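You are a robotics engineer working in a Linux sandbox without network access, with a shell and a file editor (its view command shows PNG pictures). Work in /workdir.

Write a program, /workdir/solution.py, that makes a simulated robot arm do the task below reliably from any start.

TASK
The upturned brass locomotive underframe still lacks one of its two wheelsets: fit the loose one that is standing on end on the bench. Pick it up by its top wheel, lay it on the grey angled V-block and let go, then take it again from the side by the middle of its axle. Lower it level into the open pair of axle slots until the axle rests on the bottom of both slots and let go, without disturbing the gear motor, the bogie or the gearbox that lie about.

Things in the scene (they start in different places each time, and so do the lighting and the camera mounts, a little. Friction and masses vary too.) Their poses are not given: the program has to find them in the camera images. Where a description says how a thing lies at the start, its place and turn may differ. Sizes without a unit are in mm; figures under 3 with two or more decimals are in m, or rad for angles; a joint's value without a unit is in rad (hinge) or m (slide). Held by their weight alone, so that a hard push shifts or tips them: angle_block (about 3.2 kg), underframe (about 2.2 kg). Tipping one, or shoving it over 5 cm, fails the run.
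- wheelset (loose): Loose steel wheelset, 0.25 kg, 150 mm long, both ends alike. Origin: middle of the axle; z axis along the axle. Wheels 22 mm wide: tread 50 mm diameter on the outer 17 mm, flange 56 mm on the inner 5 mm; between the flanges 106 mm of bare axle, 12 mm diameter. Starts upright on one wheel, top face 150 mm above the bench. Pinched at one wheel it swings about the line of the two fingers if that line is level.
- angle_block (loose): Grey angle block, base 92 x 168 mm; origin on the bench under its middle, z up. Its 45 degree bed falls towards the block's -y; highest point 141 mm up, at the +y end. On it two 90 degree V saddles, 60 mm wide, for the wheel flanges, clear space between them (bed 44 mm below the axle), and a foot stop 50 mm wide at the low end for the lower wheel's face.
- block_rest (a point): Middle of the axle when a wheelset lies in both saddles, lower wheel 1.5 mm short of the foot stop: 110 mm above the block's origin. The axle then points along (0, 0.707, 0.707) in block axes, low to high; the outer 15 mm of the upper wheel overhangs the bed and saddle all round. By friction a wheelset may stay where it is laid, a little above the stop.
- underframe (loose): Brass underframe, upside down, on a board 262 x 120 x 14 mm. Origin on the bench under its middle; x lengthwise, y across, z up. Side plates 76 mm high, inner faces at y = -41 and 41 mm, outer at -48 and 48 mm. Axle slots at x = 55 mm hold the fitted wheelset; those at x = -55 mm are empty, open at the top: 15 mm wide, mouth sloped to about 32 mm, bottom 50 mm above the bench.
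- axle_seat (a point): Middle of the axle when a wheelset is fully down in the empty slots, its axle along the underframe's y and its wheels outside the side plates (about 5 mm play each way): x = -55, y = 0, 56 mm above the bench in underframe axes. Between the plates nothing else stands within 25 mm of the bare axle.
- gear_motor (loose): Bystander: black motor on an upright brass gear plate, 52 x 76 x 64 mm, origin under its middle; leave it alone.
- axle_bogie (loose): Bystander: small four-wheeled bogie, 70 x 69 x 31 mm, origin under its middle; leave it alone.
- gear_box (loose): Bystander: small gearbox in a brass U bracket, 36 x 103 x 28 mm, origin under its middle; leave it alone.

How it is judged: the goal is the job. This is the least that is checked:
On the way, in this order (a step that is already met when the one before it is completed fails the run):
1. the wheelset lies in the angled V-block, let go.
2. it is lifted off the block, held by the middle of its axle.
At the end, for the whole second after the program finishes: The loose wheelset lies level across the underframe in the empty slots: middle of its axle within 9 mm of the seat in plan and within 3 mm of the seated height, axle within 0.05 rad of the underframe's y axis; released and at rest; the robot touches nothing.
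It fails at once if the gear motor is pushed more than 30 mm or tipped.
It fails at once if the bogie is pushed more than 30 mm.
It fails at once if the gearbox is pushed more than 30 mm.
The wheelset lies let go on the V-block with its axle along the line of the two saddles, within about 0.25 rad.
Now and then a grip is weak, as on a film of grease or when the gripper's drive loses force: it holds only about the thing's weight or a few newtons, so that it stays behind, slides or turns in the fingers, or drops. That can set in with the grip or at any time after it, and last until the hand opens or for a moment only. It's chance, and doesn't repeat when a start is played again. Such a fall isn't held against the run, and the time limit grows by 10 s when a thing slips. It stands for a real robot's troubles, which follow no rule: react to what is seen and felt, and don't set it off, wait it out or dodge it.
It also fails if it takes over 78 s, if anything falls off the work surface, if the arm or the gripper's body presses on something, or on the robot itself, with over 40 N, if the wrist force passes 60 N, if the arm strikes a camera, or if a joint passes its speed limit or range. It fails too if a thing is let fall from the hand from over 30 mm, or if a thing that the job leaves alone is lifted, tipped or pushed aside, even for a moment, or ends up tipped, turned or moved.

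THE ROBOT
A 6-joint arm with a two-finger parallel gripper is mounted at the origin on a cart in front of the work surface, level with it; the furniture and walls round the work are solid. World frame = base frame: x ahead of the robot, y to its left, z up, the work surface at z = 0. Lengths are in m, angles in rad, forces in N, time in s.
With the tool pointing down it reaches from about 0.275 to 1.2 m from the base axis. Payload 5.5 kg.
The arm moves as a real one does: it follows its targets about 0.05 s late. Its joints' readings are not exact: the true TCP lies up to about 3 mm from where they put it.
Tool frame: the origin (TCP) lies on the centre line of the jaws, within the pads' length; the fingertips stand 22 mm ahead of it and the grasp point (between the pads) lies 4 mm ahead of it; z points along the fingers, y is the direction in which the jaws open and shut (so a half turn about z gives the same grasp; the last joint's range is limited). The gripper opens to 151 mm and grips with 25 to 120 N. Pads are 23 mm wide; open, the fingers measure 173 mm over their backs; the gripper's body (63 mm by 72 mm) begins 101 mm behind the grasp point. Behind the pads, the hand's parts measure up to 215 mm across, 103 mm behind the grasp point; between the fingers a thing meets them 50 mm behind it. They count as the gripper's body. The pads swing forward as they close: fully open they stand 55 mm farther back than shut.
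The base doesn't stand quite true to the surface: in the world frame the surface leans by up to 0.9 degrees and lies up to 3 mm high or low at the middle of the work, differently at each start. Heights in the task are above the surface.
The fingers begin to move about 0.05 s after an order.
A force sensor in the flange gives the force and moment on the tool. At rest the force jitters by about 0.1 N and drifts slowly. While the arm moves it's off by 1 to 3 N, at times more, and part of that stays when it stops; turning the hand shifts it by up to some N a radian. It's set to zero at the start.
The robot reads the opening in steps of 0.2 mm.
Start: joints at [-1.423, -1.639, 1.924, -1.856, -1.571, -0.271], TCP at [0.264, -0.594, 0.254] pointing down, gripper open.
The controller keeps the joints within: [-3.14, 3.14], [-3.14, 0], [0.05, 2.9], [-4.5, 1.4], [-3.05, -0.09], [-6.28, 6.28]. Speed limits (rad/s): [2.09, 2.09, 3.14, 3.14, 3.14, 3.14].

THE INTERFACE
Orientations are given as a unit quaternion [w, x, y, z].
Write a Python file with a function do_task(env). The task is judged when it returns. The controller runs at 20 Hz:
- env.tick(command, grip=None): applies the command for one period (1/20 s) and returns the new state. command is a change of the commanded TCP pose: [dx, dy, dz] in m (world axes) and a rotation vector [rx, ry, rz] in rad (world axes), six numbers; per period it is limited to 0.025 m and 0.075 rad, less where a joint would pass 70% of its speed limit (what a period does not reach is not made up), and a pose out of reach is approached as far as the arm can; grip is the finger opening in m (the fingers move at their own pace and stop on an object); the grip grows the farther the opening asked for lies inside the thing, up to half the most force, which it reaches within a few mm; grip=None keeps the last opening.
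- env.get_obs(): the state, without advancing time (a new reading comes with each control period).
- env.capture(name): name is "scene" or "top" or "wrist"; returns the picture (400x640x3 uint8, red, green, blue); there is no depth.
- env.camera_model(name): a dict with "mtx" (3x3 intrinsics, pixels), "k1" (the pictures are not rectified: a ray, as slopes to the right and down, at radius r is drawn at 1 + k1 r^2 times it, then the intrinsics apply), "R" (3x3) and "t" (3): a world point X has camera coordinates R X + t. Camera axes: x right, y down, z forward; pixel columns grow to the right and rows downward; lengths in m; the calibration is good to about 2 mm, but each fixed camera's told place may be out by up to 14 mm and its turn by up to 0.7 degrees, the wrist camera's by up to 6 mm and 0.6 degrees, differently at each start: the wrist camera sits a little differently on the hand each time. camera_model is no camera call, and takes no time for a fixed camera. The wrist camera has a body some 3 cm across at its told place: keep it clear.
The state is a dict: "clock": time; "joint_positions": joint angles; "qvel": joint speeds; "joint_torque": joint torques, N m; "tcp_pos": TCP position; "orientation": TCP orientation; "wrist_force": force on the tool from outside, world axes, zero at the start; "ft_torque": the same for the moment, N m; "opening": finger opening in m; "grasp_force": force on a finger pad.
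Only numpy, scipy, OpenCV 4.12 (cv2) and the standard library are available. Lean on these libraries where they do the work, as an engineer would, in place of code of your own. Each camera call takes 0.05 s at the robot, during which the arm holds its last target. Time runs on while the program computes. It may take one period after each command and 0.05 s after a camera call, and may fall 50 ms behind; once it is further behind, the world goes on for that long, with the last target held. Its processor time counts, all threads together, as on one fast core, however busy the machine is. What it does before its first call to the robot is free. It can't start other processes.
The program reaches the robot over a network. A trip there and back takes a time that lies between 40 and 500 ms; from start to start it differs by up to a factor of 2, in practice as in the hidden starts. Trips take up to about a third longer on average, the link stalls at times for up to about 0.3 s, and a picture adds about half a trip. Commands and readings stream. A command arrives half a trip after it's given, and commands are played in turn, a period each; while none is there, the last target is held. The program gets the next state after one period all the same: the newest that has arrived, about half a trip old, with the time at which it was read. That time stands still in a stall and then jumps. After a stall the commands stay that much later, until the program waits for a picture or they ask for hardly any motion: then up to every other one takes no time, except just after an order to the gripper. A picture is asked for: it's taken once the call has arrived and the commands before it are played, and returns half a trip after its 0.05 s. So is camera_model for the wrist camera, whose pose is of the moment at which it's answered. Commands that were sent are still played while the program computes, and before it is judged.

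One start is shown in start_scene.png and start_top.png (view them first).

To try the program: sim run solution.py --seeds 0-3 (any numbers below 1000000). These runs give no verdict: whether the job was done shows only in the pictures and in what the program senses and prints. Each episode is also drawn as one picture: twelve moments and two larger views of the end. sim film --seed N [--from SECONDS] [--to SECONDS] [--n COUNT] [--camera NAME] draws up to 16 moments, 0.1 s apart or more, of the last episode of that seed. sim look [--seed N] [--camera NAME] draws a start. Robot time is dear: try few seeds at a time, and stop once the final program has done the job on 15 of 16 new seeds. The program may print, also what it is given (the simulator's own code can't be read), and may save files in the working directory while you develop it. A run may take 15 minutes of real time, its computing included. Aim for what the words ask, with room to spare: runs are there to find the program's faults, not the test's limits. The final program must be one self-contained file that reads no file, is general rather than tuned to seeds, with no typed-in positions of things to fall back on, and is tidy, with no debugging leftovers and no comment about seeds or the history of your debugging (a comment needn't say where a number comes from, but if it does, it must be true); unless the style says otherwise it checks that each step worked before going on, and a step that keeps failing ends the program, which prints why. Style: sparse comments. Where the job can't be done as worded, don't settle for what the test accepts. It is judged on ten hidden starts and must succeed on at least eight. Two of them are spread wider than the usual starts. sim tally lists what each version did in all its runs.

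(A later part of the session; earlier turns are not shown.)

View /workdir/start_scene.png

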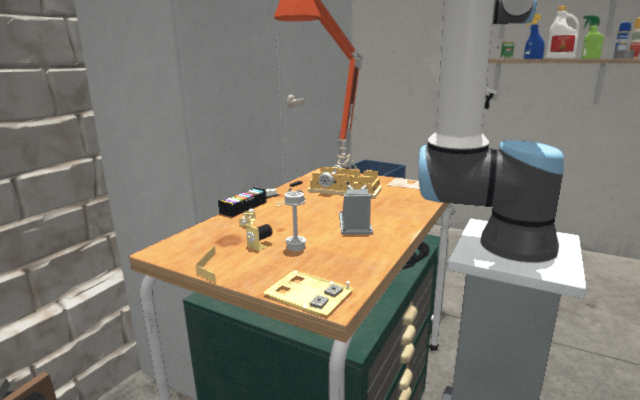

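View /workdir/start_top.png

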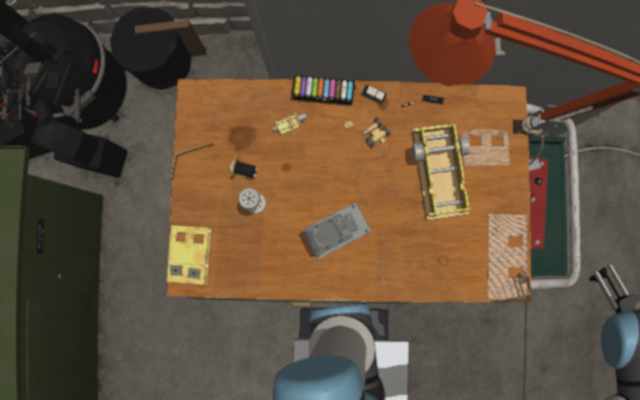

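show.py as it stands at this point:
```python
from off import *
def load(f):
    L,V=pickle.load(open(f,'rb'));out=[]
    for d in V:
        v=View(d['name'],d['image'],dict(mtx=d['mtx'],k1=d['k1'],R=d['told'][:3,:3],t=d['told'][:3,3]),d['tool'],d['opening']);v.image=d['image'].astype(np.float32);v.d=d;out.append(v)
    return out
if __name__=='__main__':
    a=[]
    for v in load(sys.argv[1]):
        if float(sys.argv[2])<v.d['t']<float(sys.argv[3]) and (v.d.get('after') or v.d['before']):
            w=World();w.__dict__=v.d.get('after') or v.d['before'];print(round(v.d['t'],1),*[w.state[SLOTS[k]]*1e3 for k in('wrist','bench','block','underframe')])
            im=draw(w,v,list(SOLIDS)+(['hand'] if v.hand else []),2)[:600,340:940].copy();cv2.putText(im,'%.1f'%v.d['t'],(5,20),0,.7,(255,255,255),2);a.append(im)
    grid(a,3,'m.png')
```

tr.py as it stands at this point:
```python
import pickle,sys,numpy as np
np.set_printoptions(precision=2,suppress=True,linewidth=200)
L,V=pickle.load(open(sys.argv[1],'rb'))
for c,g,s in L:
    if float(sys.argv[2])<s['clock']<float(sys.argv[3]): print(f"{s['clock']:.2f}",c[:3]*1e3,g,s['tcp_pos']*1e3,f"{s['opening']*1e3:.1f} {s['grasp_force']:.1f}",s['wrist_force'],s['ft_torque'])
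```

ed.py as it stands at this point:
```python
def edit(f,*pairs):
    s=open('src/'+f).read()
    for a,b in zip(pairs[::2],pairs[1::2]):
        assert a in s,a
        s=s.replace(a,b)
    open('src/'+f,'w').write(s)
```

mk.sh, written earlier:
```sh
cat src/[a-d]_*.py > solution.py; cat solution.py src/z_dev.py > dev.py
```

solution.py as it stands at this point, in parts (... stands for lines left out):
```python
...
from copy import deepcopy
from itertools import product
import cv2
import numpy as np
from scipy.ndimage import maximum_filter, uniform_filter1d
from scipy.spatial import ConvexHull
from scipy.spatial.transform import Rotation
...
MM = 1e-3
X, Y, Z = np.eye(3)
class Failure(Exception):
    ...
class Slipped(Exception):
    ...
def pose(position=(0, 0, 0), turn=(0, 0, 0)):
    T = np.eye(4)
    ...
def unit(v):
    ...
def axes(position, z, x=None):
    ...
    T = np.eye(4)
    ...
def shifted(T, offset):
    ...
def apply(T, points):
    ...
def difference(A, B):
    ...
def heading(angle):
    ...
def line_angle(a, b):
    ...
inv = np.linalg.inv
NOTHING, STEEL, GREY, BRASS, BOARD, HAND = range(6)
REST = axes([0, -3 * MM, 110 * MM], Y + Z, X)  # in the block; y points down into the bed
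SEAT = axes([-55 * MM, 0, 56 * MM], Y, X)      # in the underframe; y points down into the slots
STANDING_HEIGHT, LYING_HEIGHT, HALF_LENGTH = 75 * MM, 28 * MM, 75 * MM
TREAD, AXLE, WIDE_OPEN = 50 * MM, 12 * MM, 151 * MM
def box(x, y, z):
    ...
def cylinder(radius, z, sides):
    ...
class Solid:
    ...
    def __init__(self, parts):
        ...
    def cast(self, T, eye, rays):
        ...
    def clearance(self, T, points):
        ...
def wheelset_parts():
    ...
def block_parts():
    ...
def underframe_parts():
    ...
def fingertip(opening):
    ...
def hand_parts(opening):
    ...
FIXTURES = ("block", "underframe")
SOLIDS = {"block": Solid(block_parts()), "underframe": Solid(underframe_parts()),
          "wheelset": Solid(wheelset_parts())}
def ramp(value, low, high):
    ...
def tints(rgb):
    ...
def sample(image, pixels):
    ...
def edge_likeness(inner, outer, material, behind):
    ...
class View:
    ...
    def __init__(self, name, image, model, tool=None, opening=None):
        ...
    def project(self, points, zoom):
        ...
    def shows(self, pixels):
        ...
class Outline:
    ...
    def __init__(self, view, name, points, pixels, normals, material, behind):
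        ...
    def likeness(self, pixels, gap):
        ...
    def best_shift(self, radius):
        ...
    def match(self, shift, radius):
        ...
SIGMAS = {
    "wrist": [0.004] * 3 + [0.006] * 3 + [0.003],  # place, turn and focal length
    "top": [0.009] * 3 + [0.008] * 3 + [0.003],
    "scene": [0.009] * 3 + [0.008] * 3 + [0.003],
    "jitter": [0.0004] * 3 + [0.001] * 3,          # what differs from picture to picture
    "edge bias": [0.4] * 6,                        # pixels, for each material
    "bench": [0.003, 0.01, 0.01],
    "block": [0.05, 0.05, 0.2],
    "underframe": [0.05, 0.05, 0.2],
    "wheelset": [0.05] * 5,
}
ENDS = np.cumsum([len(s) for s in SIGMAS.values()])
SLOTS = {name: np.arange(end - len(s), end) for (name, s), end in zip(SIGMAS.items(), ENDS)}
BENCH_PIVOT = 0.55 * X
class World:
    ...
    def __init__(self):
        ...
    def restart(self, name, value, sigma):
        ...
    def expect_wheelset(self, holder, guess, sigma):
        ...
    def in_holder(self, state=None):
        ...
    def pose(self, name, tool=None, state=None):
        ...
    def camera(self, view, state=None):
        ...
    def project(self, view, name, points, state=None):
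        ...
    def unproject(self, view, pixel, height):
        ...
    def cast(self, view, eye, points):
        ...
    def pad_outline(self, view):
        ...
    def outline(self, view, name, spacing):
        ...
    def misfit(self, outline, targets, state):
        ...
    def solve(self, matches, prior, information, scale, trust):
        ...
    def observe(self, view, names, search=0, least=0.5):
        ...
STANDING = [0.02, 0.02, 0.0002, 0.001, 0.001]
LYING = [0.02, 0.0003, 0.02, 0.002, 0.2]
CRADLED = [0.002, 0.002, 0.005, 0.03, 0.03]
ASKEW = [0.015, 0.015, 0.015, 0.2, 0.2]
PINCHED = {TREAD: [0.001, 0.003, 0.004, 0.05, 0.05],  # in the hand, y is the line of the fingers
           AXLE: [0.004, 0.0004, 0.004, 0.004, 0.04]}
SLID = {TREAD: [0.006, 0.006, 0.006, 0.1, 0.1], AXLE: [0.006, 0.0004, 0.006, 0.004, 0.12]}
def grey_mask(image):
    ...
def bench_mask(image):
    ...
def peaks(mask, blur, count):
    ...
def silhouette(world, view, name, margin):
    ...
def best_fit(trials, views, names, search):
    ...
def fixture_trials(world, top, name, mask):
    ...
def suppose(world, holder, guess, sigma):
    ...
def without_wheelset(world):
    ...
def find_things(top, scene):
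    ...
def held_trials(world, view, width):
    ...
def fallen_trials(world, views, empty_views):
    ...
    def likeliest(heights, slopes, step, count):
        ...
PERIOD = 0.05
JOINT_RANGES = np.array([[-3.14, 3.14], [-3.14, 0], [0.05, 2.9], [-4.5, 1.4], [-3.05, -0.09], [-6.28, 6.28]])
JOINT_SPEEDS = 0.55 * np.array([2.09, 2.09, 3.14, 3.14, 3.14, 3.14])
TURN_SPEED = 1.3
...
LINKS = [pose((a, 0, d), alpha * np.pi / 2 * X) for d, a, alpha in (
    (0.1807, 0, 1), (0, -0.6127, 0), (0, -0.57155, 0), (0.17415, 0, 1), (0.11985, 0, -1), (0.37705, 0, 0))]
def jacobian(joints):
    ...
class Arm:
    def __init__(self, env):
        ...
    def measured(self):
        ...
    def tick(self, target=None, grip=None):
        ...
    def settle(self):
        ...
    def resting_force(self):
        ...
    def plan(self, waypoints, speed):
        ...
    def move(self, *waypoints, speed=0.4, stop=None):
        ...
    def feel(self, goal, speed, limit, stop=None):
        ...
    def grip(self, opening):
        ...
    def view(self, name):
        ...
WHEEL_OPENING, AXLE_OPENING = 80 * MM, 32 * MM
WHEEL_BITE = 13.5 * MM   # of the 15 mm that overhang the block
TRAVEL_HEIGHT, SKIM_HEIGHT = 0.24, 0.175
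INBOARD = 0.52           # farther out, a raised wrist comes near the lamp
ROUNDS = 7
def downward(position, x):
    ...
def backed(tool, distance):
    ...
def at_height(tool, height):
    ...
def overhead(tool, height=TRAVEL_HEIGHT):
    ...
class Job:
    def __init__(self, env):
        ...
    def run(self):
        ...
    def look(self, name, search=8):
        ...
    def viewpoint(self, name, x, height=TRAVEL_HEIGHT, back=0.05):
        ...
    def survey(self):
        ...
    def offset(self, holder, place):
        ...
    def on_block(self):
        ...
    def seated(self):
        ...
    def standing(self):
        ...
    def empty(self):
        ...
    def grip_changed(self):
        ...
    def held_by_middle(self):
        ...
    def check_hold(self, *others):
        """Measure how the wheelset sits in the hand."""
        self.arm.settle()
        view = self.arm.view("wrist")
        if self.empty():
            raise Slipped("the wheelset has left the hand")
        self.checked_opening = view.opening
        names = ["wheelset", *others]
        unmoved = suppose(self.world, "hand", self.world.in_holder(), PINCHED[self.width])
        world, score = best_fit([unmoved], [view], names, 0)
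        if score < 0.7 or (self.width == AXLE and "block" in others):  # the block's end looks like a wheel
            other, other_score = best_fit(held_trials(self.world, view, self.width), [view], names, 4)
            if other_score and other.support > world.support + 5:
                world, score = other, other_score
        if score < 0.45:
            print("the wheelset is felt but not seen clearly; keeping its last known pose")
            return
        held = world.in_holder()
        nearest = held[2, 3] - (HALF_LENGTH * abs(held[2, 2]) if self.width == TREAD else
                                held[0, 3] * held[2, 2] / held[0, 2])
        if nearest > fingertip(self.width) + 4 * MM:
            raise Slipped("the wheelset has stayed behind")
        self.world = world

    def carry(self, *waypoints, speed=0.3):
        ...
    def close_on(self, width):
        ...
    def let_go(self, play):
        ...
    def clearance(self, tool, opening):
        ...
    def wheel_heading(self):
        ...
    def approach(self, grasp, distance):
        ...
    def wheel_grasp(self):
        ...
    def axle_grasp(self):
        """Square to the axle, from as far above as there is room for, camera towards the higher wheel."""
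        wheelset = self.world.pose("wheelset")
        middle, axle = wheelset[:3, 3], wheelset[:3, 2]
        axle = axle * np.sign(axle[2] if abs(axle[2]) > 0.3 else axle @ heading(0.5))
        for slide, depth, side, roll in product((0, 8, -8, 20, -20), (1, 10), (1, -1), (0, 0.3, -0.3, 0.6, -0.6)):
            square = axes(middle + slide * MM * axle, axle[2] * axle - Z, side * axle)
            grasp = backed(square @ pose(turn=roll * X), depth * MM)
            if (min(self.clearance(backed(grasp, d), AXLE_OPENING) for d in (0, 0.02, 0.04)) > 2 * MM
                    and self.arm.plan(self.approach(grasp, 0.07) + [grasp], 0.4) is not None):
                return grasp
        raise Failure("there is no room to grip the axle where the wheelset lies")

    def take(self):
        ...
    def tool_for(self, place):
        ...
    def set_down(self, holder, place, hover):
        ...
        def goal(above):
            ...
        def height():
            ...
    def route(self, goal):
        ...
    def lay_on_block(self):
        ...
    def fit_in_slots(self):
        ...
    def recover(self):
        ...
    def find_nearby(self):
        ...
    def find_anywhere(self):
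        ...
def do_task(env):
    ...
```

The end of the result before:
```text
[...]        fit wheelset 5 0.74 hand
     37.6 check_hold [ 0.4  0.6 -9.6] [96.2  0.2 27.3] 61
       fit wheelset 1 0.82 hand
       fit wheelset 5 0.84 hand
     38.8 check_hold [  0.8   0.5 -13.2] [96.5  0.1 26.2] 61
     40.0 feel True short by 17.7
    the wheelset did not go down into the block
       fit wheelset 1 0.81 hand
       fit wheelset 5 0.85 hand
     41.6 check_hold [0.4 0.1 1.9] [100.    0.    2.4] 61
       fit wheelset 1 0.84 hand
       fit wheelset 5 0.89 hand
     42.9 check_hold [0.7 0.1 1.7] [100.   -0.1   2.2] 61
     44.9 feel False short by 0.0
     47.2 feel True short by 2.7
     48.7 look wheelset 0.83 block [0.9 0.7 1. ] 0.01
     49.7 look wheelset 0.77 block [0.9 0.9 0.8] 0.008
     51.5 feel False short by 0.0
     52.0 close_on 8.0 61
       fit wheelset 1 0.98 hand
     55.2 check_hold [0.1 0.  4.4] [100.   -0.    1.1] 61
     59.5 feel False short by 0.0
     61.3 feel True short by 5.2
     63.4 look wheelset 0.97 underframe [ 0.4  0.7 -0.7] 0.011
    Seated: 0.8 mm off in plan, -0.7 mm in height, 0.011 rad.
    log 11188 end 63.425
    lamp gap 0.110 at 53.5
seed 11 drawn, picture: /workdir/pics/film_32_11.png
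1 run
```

```bash
cd /workdir; python3 show.py log_78504.pkl 23 50; python3 tr.py log_78504.pkl 45.4 47.5 | awk 'NR%3==0'
```

View /workdir/m.png

```text
24.0 [-3.6  3.6  2.3 -0.9 -5.9 -4.2 -0.3] [-0.7  5.9  5.8] [638.8 147.4  -4.9] [ 517.8 -223.9 6122.9]
29.7 [-3.6  3.6  2.3 -0.9 -5.9 -4.2 -0.3] [-0.7  5.9  5.8] [638.8 147.4  -4.9] [ 517.8 -223.9 6122.9]
32.0 [-3.6  3.6  2.3 -0.9 -5.9 -4.2 -0.3] [-0.7  5.9  5.8] [638.8 147.4  -4.9] [ 517.8 -223.9 6122.9]
32.2 [-3.6  3.6  2.3 -0.9 -5.9 -4.2 -0.3] [-0.7  5.9  5.8] [638.8 147.4  -4.9] [ 517.8 -223.9 6122.9]
35.0 [-3.6  3.5  2.4 -1.3 -5.8 -4.1  0.2] [-0.7  5.7  5.8] [640.3 146.8  -6.3] [ 518.1 -225.4 6124.3]
37.4 [-3.6  3.4  2.2 -1.6 -5.6 -4.1  0.1] [-0.7  6.   5.5] [640.5 147.1  -7.6] [ 518.1 -225.2 6124.5]
42.8 [-3.7  3.4  2.1 -1.4 -5.5 -3.2  0.2] [-0.7  6.9  4.9] [639.6 147.2  -4.1] [ 518.1 -225.  6126. ]
48.5 [-3.7  3.5  2.1 -1.3 -5.6 -3.   0.3] [-0.7  7.   5. ] [639.4 147.3  -2.8] [ 518.1 -224.9 6126.4]
49.5 [-3.6  3.5  2.1 -1.3 -5.7 -3.   0.3] [-0.7  6.9  5.1] [639.3 147.3  -2.8] [ 518.1 -224.9 6126.4]
45.50 [-0.    0.21 -0.21] None [639.56 138.8  114.71] 8.4 60.2 [ 5.03 -0.53 -2.84] [-2.91 -0.03  0.17]
45.66 [-0.    0.21 -0.21] None [639.53 139.5  114.03] 8.4 60.2 [ 4.55 -0.49 -3.17] [-2.9  -0.02  0.16]
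45.80 [-0.    0.21 -0.21] None [639.53 140.11 113.43] 8.4 60.2 [ 4.59 -0.11 -3.17] [-2.91 -0.01  0.16]
45.95 [-0.    0.21 -0.21] None [639.53 140.75 112.8 ] 8.4 60.2 [ 4.28 -0.75 -3.25] [-2.91 -0.    0.14]
46.09 [-0.    0.21 -0.21] None [639.53 141.35 112.2 ] 8.4 60.2 [ 3.87 -0.58 -3.09] [-2.92 -0.01  0.13]
46.25 [-0.    0.21 -0.21] None [639.53 142.03 111.53] 8.4 60.2 [ 4.11 -0.69 -2.65] [-2.93 -0.02  0.14]
46.41 [-0.    0.21 -0.21] None [639.52 142.71 110.86] 8.4 60.2 [ 4.85 -0.95 -2.47] [-2.92 -0.02  0.16]
46.55 [-0.    0.21 -0.21] None [639.52 143.31 110.27] 8.4 60.2 [ 4.52 -0.62 -2.92] [-2.91 -0.01  0.15]
46.70 [-0.    0.21 -0.21] None [639.5  143.94 109.63] 8.4 60.4 [ 3.99 -1.56 -1.73] [-2.91  0.26  0.39]
46.85 [-0.    0.21 -0.21] None [639.46 144.53 109.01] 8.4 61.1 [ 1.05 -3.75  1.45] [-2.75  1.05  1.12]
47.00 [0. 0. 0.] None [639.72 144.91 108.72] 8.4 61.8 [ 1.25 -5.27  5.27] [-2.05  0.99  1.1 ]
47.16 [0. 0. 0.] 0.02 [639.59 144.44 109.09] 8.4 60.4 [ 4.61 -1.6  -2.38] [-3.04  0.1   0.25]
47.30 [0. 0. 0.] 0.02 [639.55 144.51 109.06] 12.1 0.7 [ 4.3  -0.99 -2.44] [-2.7   0.04  0.22]
47.44 [ 0.   -2.16  2.09] None [639.67 144.56 109.19] 19.9 0.0 [ 4.58 -0.59 -0.99] [-2.27 -0.02  0.16]
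```

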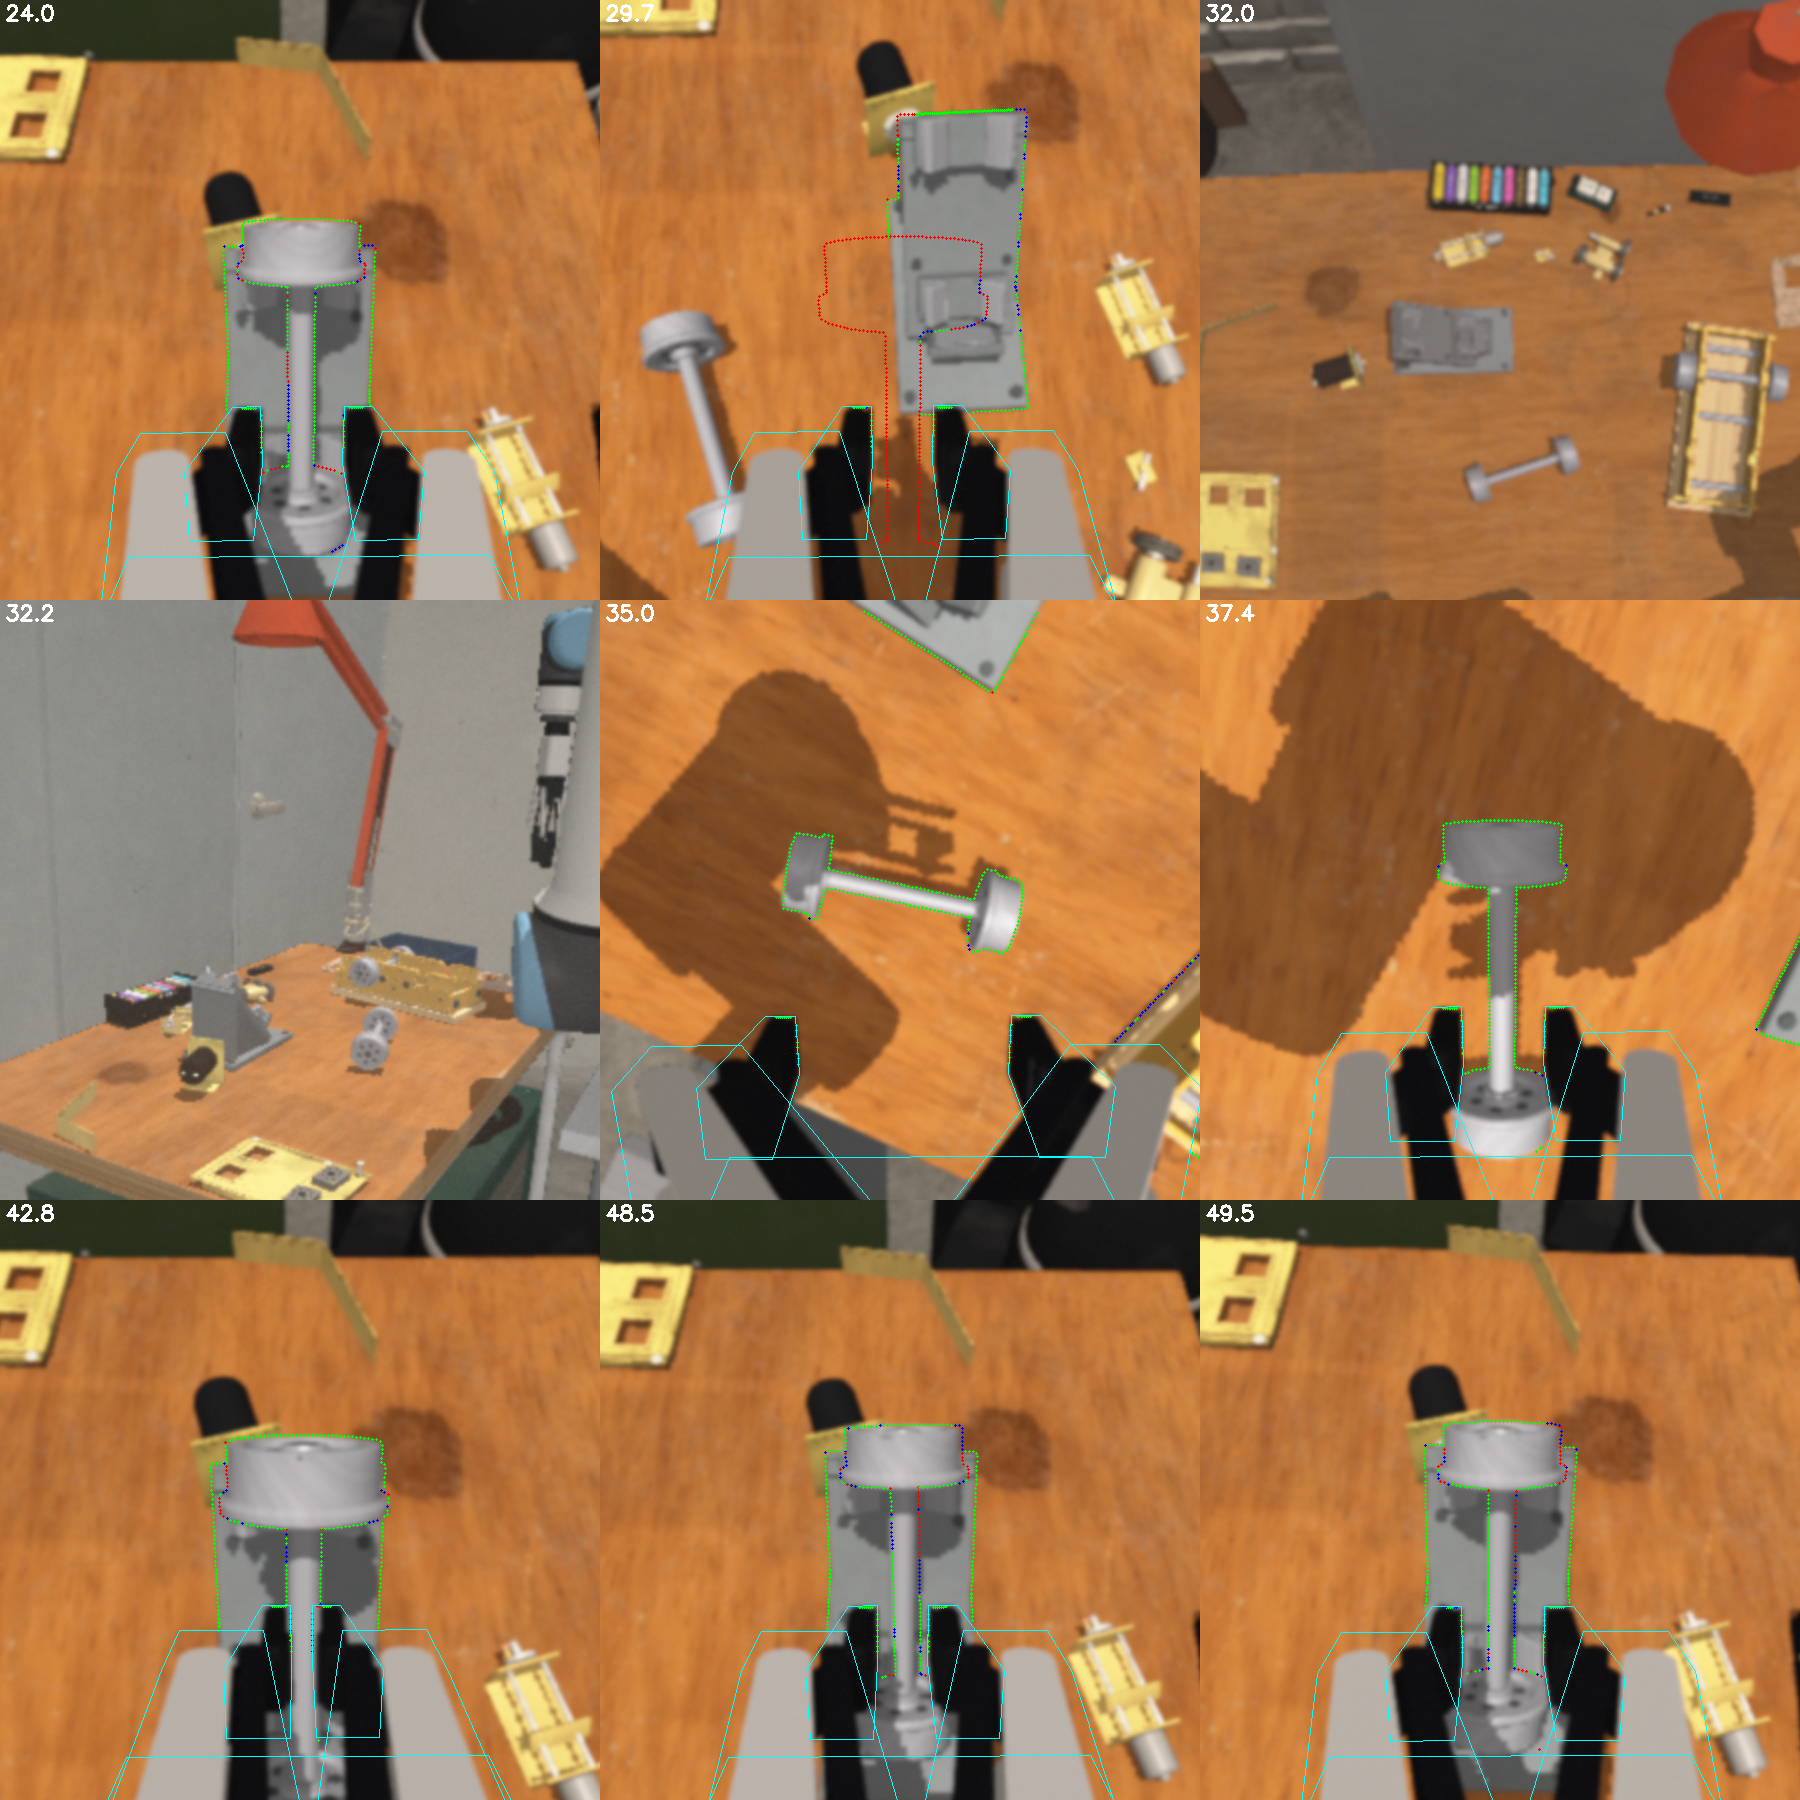

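```bash
cd /workdir; python3 - <<'E'
from ed import edit
edit('d_job.py','''        middle, axle = wheelset[:3, 3], wheelset[:3, 2]
''','''        if self.on_block():  # the saddles give the line of the axle better than the picture does
            wheelset = self.world.pose("block") @ REST @ pose(self.offset("block", REST)[0] * Z)
        middle, axle = wheelset[:3, 3], wheelset[:3, 2]
''','world.support + 5:','world.support + 12:',
'''        if score < 0.45:
            print("the wheelset is felt but not seen clearly; keeping its last known pose")
            return
''','','''        if nearest > fingertip(self.width) + 4 * MM:
            raise Slipped("the wheelset has stayed behind")
        self.world = world
''','''        if score > 0.45 and nearest < fingertip(self.width) + 4 * MM:
            self.world = world
        elif self.arm.state["grasp_force"] < 0.5:
            raise Slipped("the wheelset is neither seen nor felt between the pads")
        else:
            print("the wheelset is felt but not seen clearly; keeping its last known pose")
''')
E
sh mk.sh; mv log_* old/; awk 'length>120' solution.py; wc -l solution.py; sim run solution.py --seeds 100-105
```

```text
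1071 solution.py
seed 100: ran (42.95 s, 1.97 s of it while the program computed)
  peaks (forces smoothed over 0.04 s; joint_speed as a share of its limit): {'wrist_N': 18.62, 'joint_speed': 0.54}
  printed:
    Seated: 0.5 mm off in plan, 0.4 mm in height, 0.017 rad.
seed 101: ran (41.19 s, 1.91 s of it while the program computed)
  peaks (forces smoothed over 0.04 s; joint_speed as a share of its limit): {'wrist_N': 14.5, 'joint_speed': 0.55}
  printed:
    Seated: 0.9 mm off in plan, 0.3 mm in height, 0.009 rad.
seed 102: ran (41.73 s, 1.73 s of it while the program computed)
  peaks (forces smoothed over 0.04 s; joint_speed as a share of its limit): {'wrist_N': 16.85, 'joint_speed': 0.56}
  printed:
    Seated: 0.4 mm off in plan, -1.3 mm in height, 0.005 rad.
seed 103: ran (40.08 s, 1.93 s of it while the program computed)
  peaks (forces smoothed over 0.04 s; joint_speed as a share of its limit): {'wrist_N': 12.77, 'joint_speed': 0.56}
  printed:
    Seated: 0.4 mm off in plan, 0.7 mm in height, 0.005 rad.
seed 104: ran (44.7 s, 2.38 s of it while the program computed)
  peaks (forces smoothed over 0.04 s; joint_speed as a share of its limit): {'wrist_N': 12.23, 'joint_speed': 0.55}
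  printed:
    27.2 s: the wheelset has left the hand
    Seated: 0.4 mm off in plan, 0.9 mm in height, 0.017 rad.
seed 105: ran (41.83 s, 1.73 s of it while the program computed)
  peaks (forces smoothed over 0.04 s; joint_speed as a share of its limit): {'wrist_N': 20.19, 'joint_speed': 0.55}
  printed:
    Seated: 0.8 mm off in plan, 0.0 mm in height, 0.012 rad.
seed 100 drawn, picture: /workdir/pics/film_38_100.png
seed 101 drawn, picture: /workdir/pics/film_38_101.png
seed 102 drawn, picture: /workdir/pics/film_38_102.png
seed 103 drawn, picture: /workdir/pics/film_38_103.png
seed 104 drawn, picture: /workdir/pics/film_38_104.png
seed 105 drawn, picture: /workdir/pics/film_38_105.png
6 run
```

```bash
cd /workdir; sim run solution.py --seeds 106-110 | grep -v "printed:\|drawn"
```

```text
seed 106: ran (42.32 s, 1.68 s of it while the program computed)
  peaks (forces smoothed over 0.04 s; joint_speed as a share of its limit): {'wrist_N': 19.49, 'joint_speed': 0.54}
    Seated: 0.7 mm off in plan, -0.1 mm in height, 0.003 rad.
seed 107: ran (39.77 s, 1.88 s of it while the program computed)
  peaks (forces smoothed over 0.04 s; joint_speed as a share of its limit): {'wrist_N': 14.25, 'joint_speed': 0.55}
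    Seated: 0.6 mm off in plan, -0.6 mm in height, 0.011 rad.
seed 108: ran (38.73 s, 1.9 s of it while the program computed)
  peaks (forces smoothed over 0.04 s; joint_speed as a share of its limit): {'wrist_N': 12.91, 'joint_speed': 0.56}
    Seated: 0.6 mm off in plan, 0.4 mm in height, 0.005 rad.
seed 109: ran (39.83 s, 1.85 s of it while the program computed)
  peaks (forces smoothed over 0.04 s; joint_speed as a share of its limit): {'wrist_N': 14.52, 'joint_speed': 0.56}
    Seated: 0.8 mm off in plan, -0.7 mm in height, 0.011 rad.
seed 110: ran (40.88 s, 2.02 s of it while the program computed)
  peaks (forces smoothed over 0.04 s; joint_speed as a share of its limit): {'wrist_N': 12.75, 'joint_speed': 0.55}
    Seated: 0.6 mm off in plan, -0.4 mm in height, 0.014 rad.
5 run
```

```bash
cd /workdir; sim run solution.py --seeds 111-115 | grep -v "printed:\|drawn"; python3 -c "
import cv2,glob,numpy as np
a=[cv2.imread(glob.glob(f'pics/film_*_{s}.png')[-1]) for s in range(100,116)]
for n,c in(('m',lambda i:i[700:980,90:530]),('b',lambda i:i[765:1045,710:1150])):
    b=[c(i) for i in a];cv2.imwrite(n+'.png',np.vstack([np.hstack(b[i:i+4]) for i in range(0,16,4)]))"; sim tally
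```

View /workdir/m.png

View /workdir/b.png

```text
seed 111: ran (40.82 s, 2.06 s of it while the program computed)
  peaks (forces smoothed over 0.04 s; joint_speed as a share of its limit): {'wrist_N': 15.0, 'joint_speed': 0.55}
    Seated: 0.4 mm off in plan, 0.3 mm in height, 0.002 rad.
seed 112: ran (38.35 s, 1.82 s of it while the program computed)
  peaks (forces smoothed over 0.04 s; joint_speed as a share of its limit): {'wrist_N': 13.2, 'joint_speed': 0.55}
    Seated: 0.8 mm off in plan, 0.4 mm in height, 0.010 rad.
seed 113: ran (39.95 s, 1.73 s of it while the program computed)
  peaks (forces smoothed over 0.04 s; joint_speed as a share of its limit): {'wrist_N': 17.81, 'joint_speed': 0.54}
    Seated: 0.7 mm off in plan, -0.2 mm in height, 0.011 rad.
seed 114: ran (39.2 s, 1.98 s of it while the program computed)
  peaks (forces smoothed over 0.04 s; joint_speed as a share of its limit): {'wrist_N': 18.75, 'joint_speed': 0.55}
    Seated: 0.6 mm off in plan, 0.5 mm in height, 0.013 rad.
seed 115: ran (50.6 s, 2.18 s of it while the program computed)
  peaks (forces smoothed over 0.04 s; joint_speed as a share of its limit): {'wrist_N': 15.07, 'joint_speed': 0.56}
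    27.6 s: the grip is weak, 15 N
    33.0 s: the wheelset has left the hand
    Seated: 0.7 mm off in plan, -0.8 mm in height, 0.012 rad.
5 run
versions 1-2: 2 runs
version 3, dev.py: 1 runs, on seeds 1; peak wrist force 11 N, highest fall 0 mm, largest shift of a thing to be left alone 0 mm
version 4, dev.py: 1 runs, on seeds 1; peak wrist force 15 N, highest fall 0 mm, largest shift of a thing to be left alone 0 mm
version 5, dev.py: 4 runs, on seeds 2-5; peak wrist force 13 N, highest fall 1 mm, largest shift of a thing to be left alone 0 mm
version 6, cap.py: 14 runs, on seeds 2-15; peak wrist force 0 N, highest fall 0 mm, largest shift of a thing to be left alone 0 mm
version 7, dev.py: 4 runs, on seeds 2-3,6-7; peak wrist force 36 N, highest fall 0 mm, largest shift of a thing to be left alone 0 mm
version 8, inj_a.py: 1 runs, on seeds 8; peak wrist force 38 N, highest fall 9 mm, largest shift of a thing to be left alone 0 mm
version 9, inj_b.py: 1 runs, on seeds 9; peak wrist force 13 N, highest fall 15 mm, largest shift of a thing to be left alone 0 mm
version 10, inj_a.py: 1 runs, on seeds 8; peak wrist force 15 N, highest fall 36 mm, largest shift of a thing to be left alone 0 mm
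version 11, inj_b.py: 1 runs, on seeds 9; peak wrist force 17 N, highest fall 15 mm, largest shift of a thing to be left alone 0 mm
version 12, inj_a.py: 1 runs, on seeds 10; peak wrist force 13 N, highest fall 24 mm, largest shift of a thing to be left alone 0 mm
version 13, inj_b.py: 1 runs, on seeds 11; peak wrist force 14 N, highest fall 37 mm, largest shift of a thing to be left alone 0 mm
version 14, solution.py as it stands: 16 runs, on seeds 100-115; peak wrist force 20 N, highest fall 1 mm, largest shift of a thing to be left alone 0 mm
```

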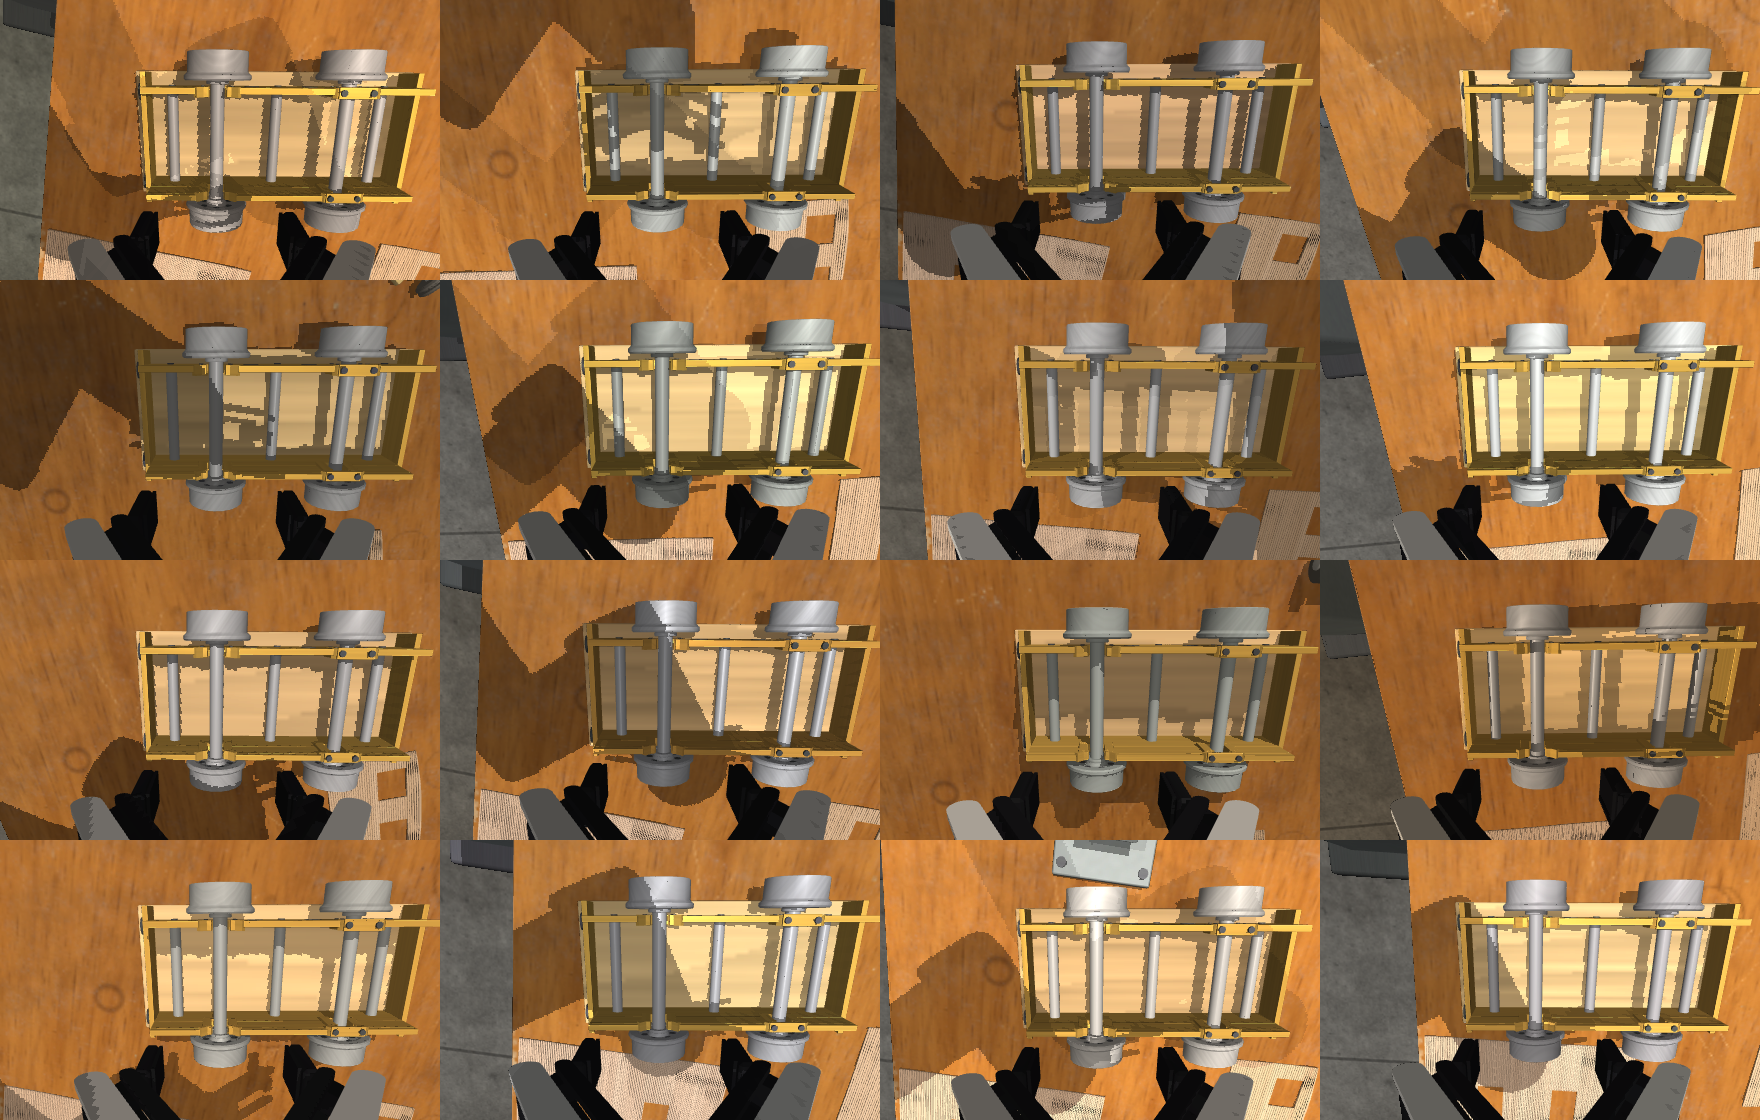

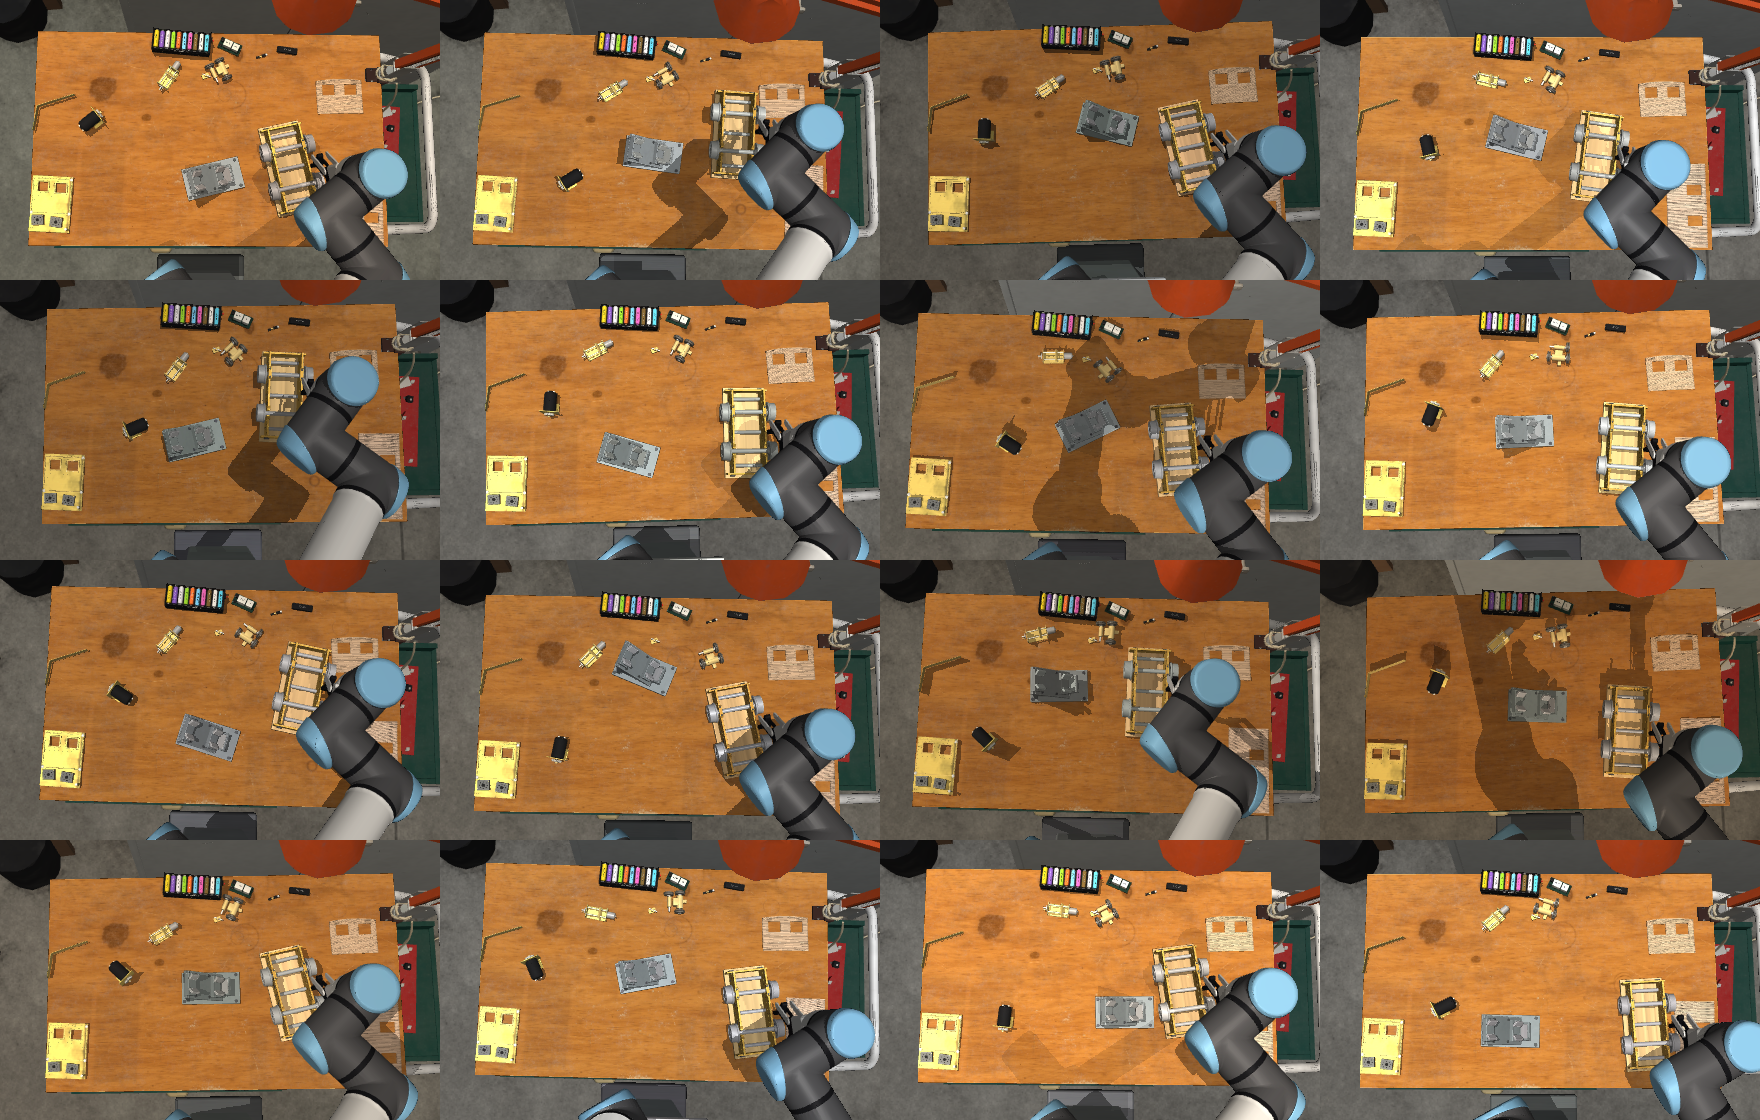

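```bash
cd /workdir; grep -n "^import\|^from\|open(\|pickle\|print(" solution.py; python3 - <<'E'
import re
s=open('solution.py').read()
print('unused:',[n for n in set(re.findall(r'def (\w+)',s)+re.findall(r'\b[A-Z_]{3,}\b',s)) if len(re.findall(r'\b'+n+r'\b',s))<2])
E
mkdir -p development; mv $(ls | grep -v "^solution.py$\|^start_\|^pics$\|^development$") development/; ls; sim tally | tail -1
```

```text
7:from copy import deepcopy
8:from itertools import product
10:import cv2
11:import numpy as np
12:from scipy.ndimage import maximum_filter, uniform_filter1d
13:from scipy.spatial import ConvexHull
14:from scipy.spatial.transform import Rotation
762:                print(f"{self.arm.state['clock']:.1f} s: {slip}")
766:                print(f"Seated: {np.hypot(along, across) / MM:.1f} mm off in plan, "
845:            print("the wheelset is felt but not seen clearly; keeping its last known pose")
956:                    print("the wheelset has slid in the hand; back to the block")
971:        print(f"the wheelset did not go down into the {holder}")
1071:        print(f"Stopped: {failure}.")
unused: ['MORPH_OPEN', 'CHAIN_APPROX_SIMPLE', 'WIDE_OPEN', 'RETR_EXTERNAL', 'BORDER_REPLICATE', 'do_task', 'INTER_LINEAR']
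development
pics
solution.py
start_scene.png
start_top.png
version 14, solution.py as it stands: 16 runs, on seeds 100-115; peak wrist force 20 N, highest fall 1 mm, largest shift of a thing to be left alone 0 mm
```

```bash
cd /workdir; sed -i 's/^TREAD, AXLE, WIDE_OPEN = .*/TREAD, AXLE = 50 * MM, 12 * MM/' solution.py; cat development/src/[a-d]_*.py | diff - solution.py; sim run solution.py --seeds 116; sim tally | tail -1
```

```text
83c83
< TREAD, AXLE, WIDE_OPEN = 50 * MM, 12 * MM, 151 * MM
---
> TREAD, AXLE = 50 * MM, 12 * MM
seed 116: ran (41.65 s, 1.77 s of it while the program computed)
  peaks (forces smoothed over 0.04 s; joint_speed as a share of its limit): {'wrist_N': 24.26, 'joint_speed': 0.54}
  printed:
    Seated: 0.8 mm off in plan, 0.1 mm in height, 0.015 rad.
seed 116 drawn, picture: /workdir/pics/film_49_116.png
1 run
version 15, solution.py as it stands: 1 runs, on seeds 116; peak wrist force 24 N, highest fall 0 mm, largest shift of a thing to be left alone 0 mm
```

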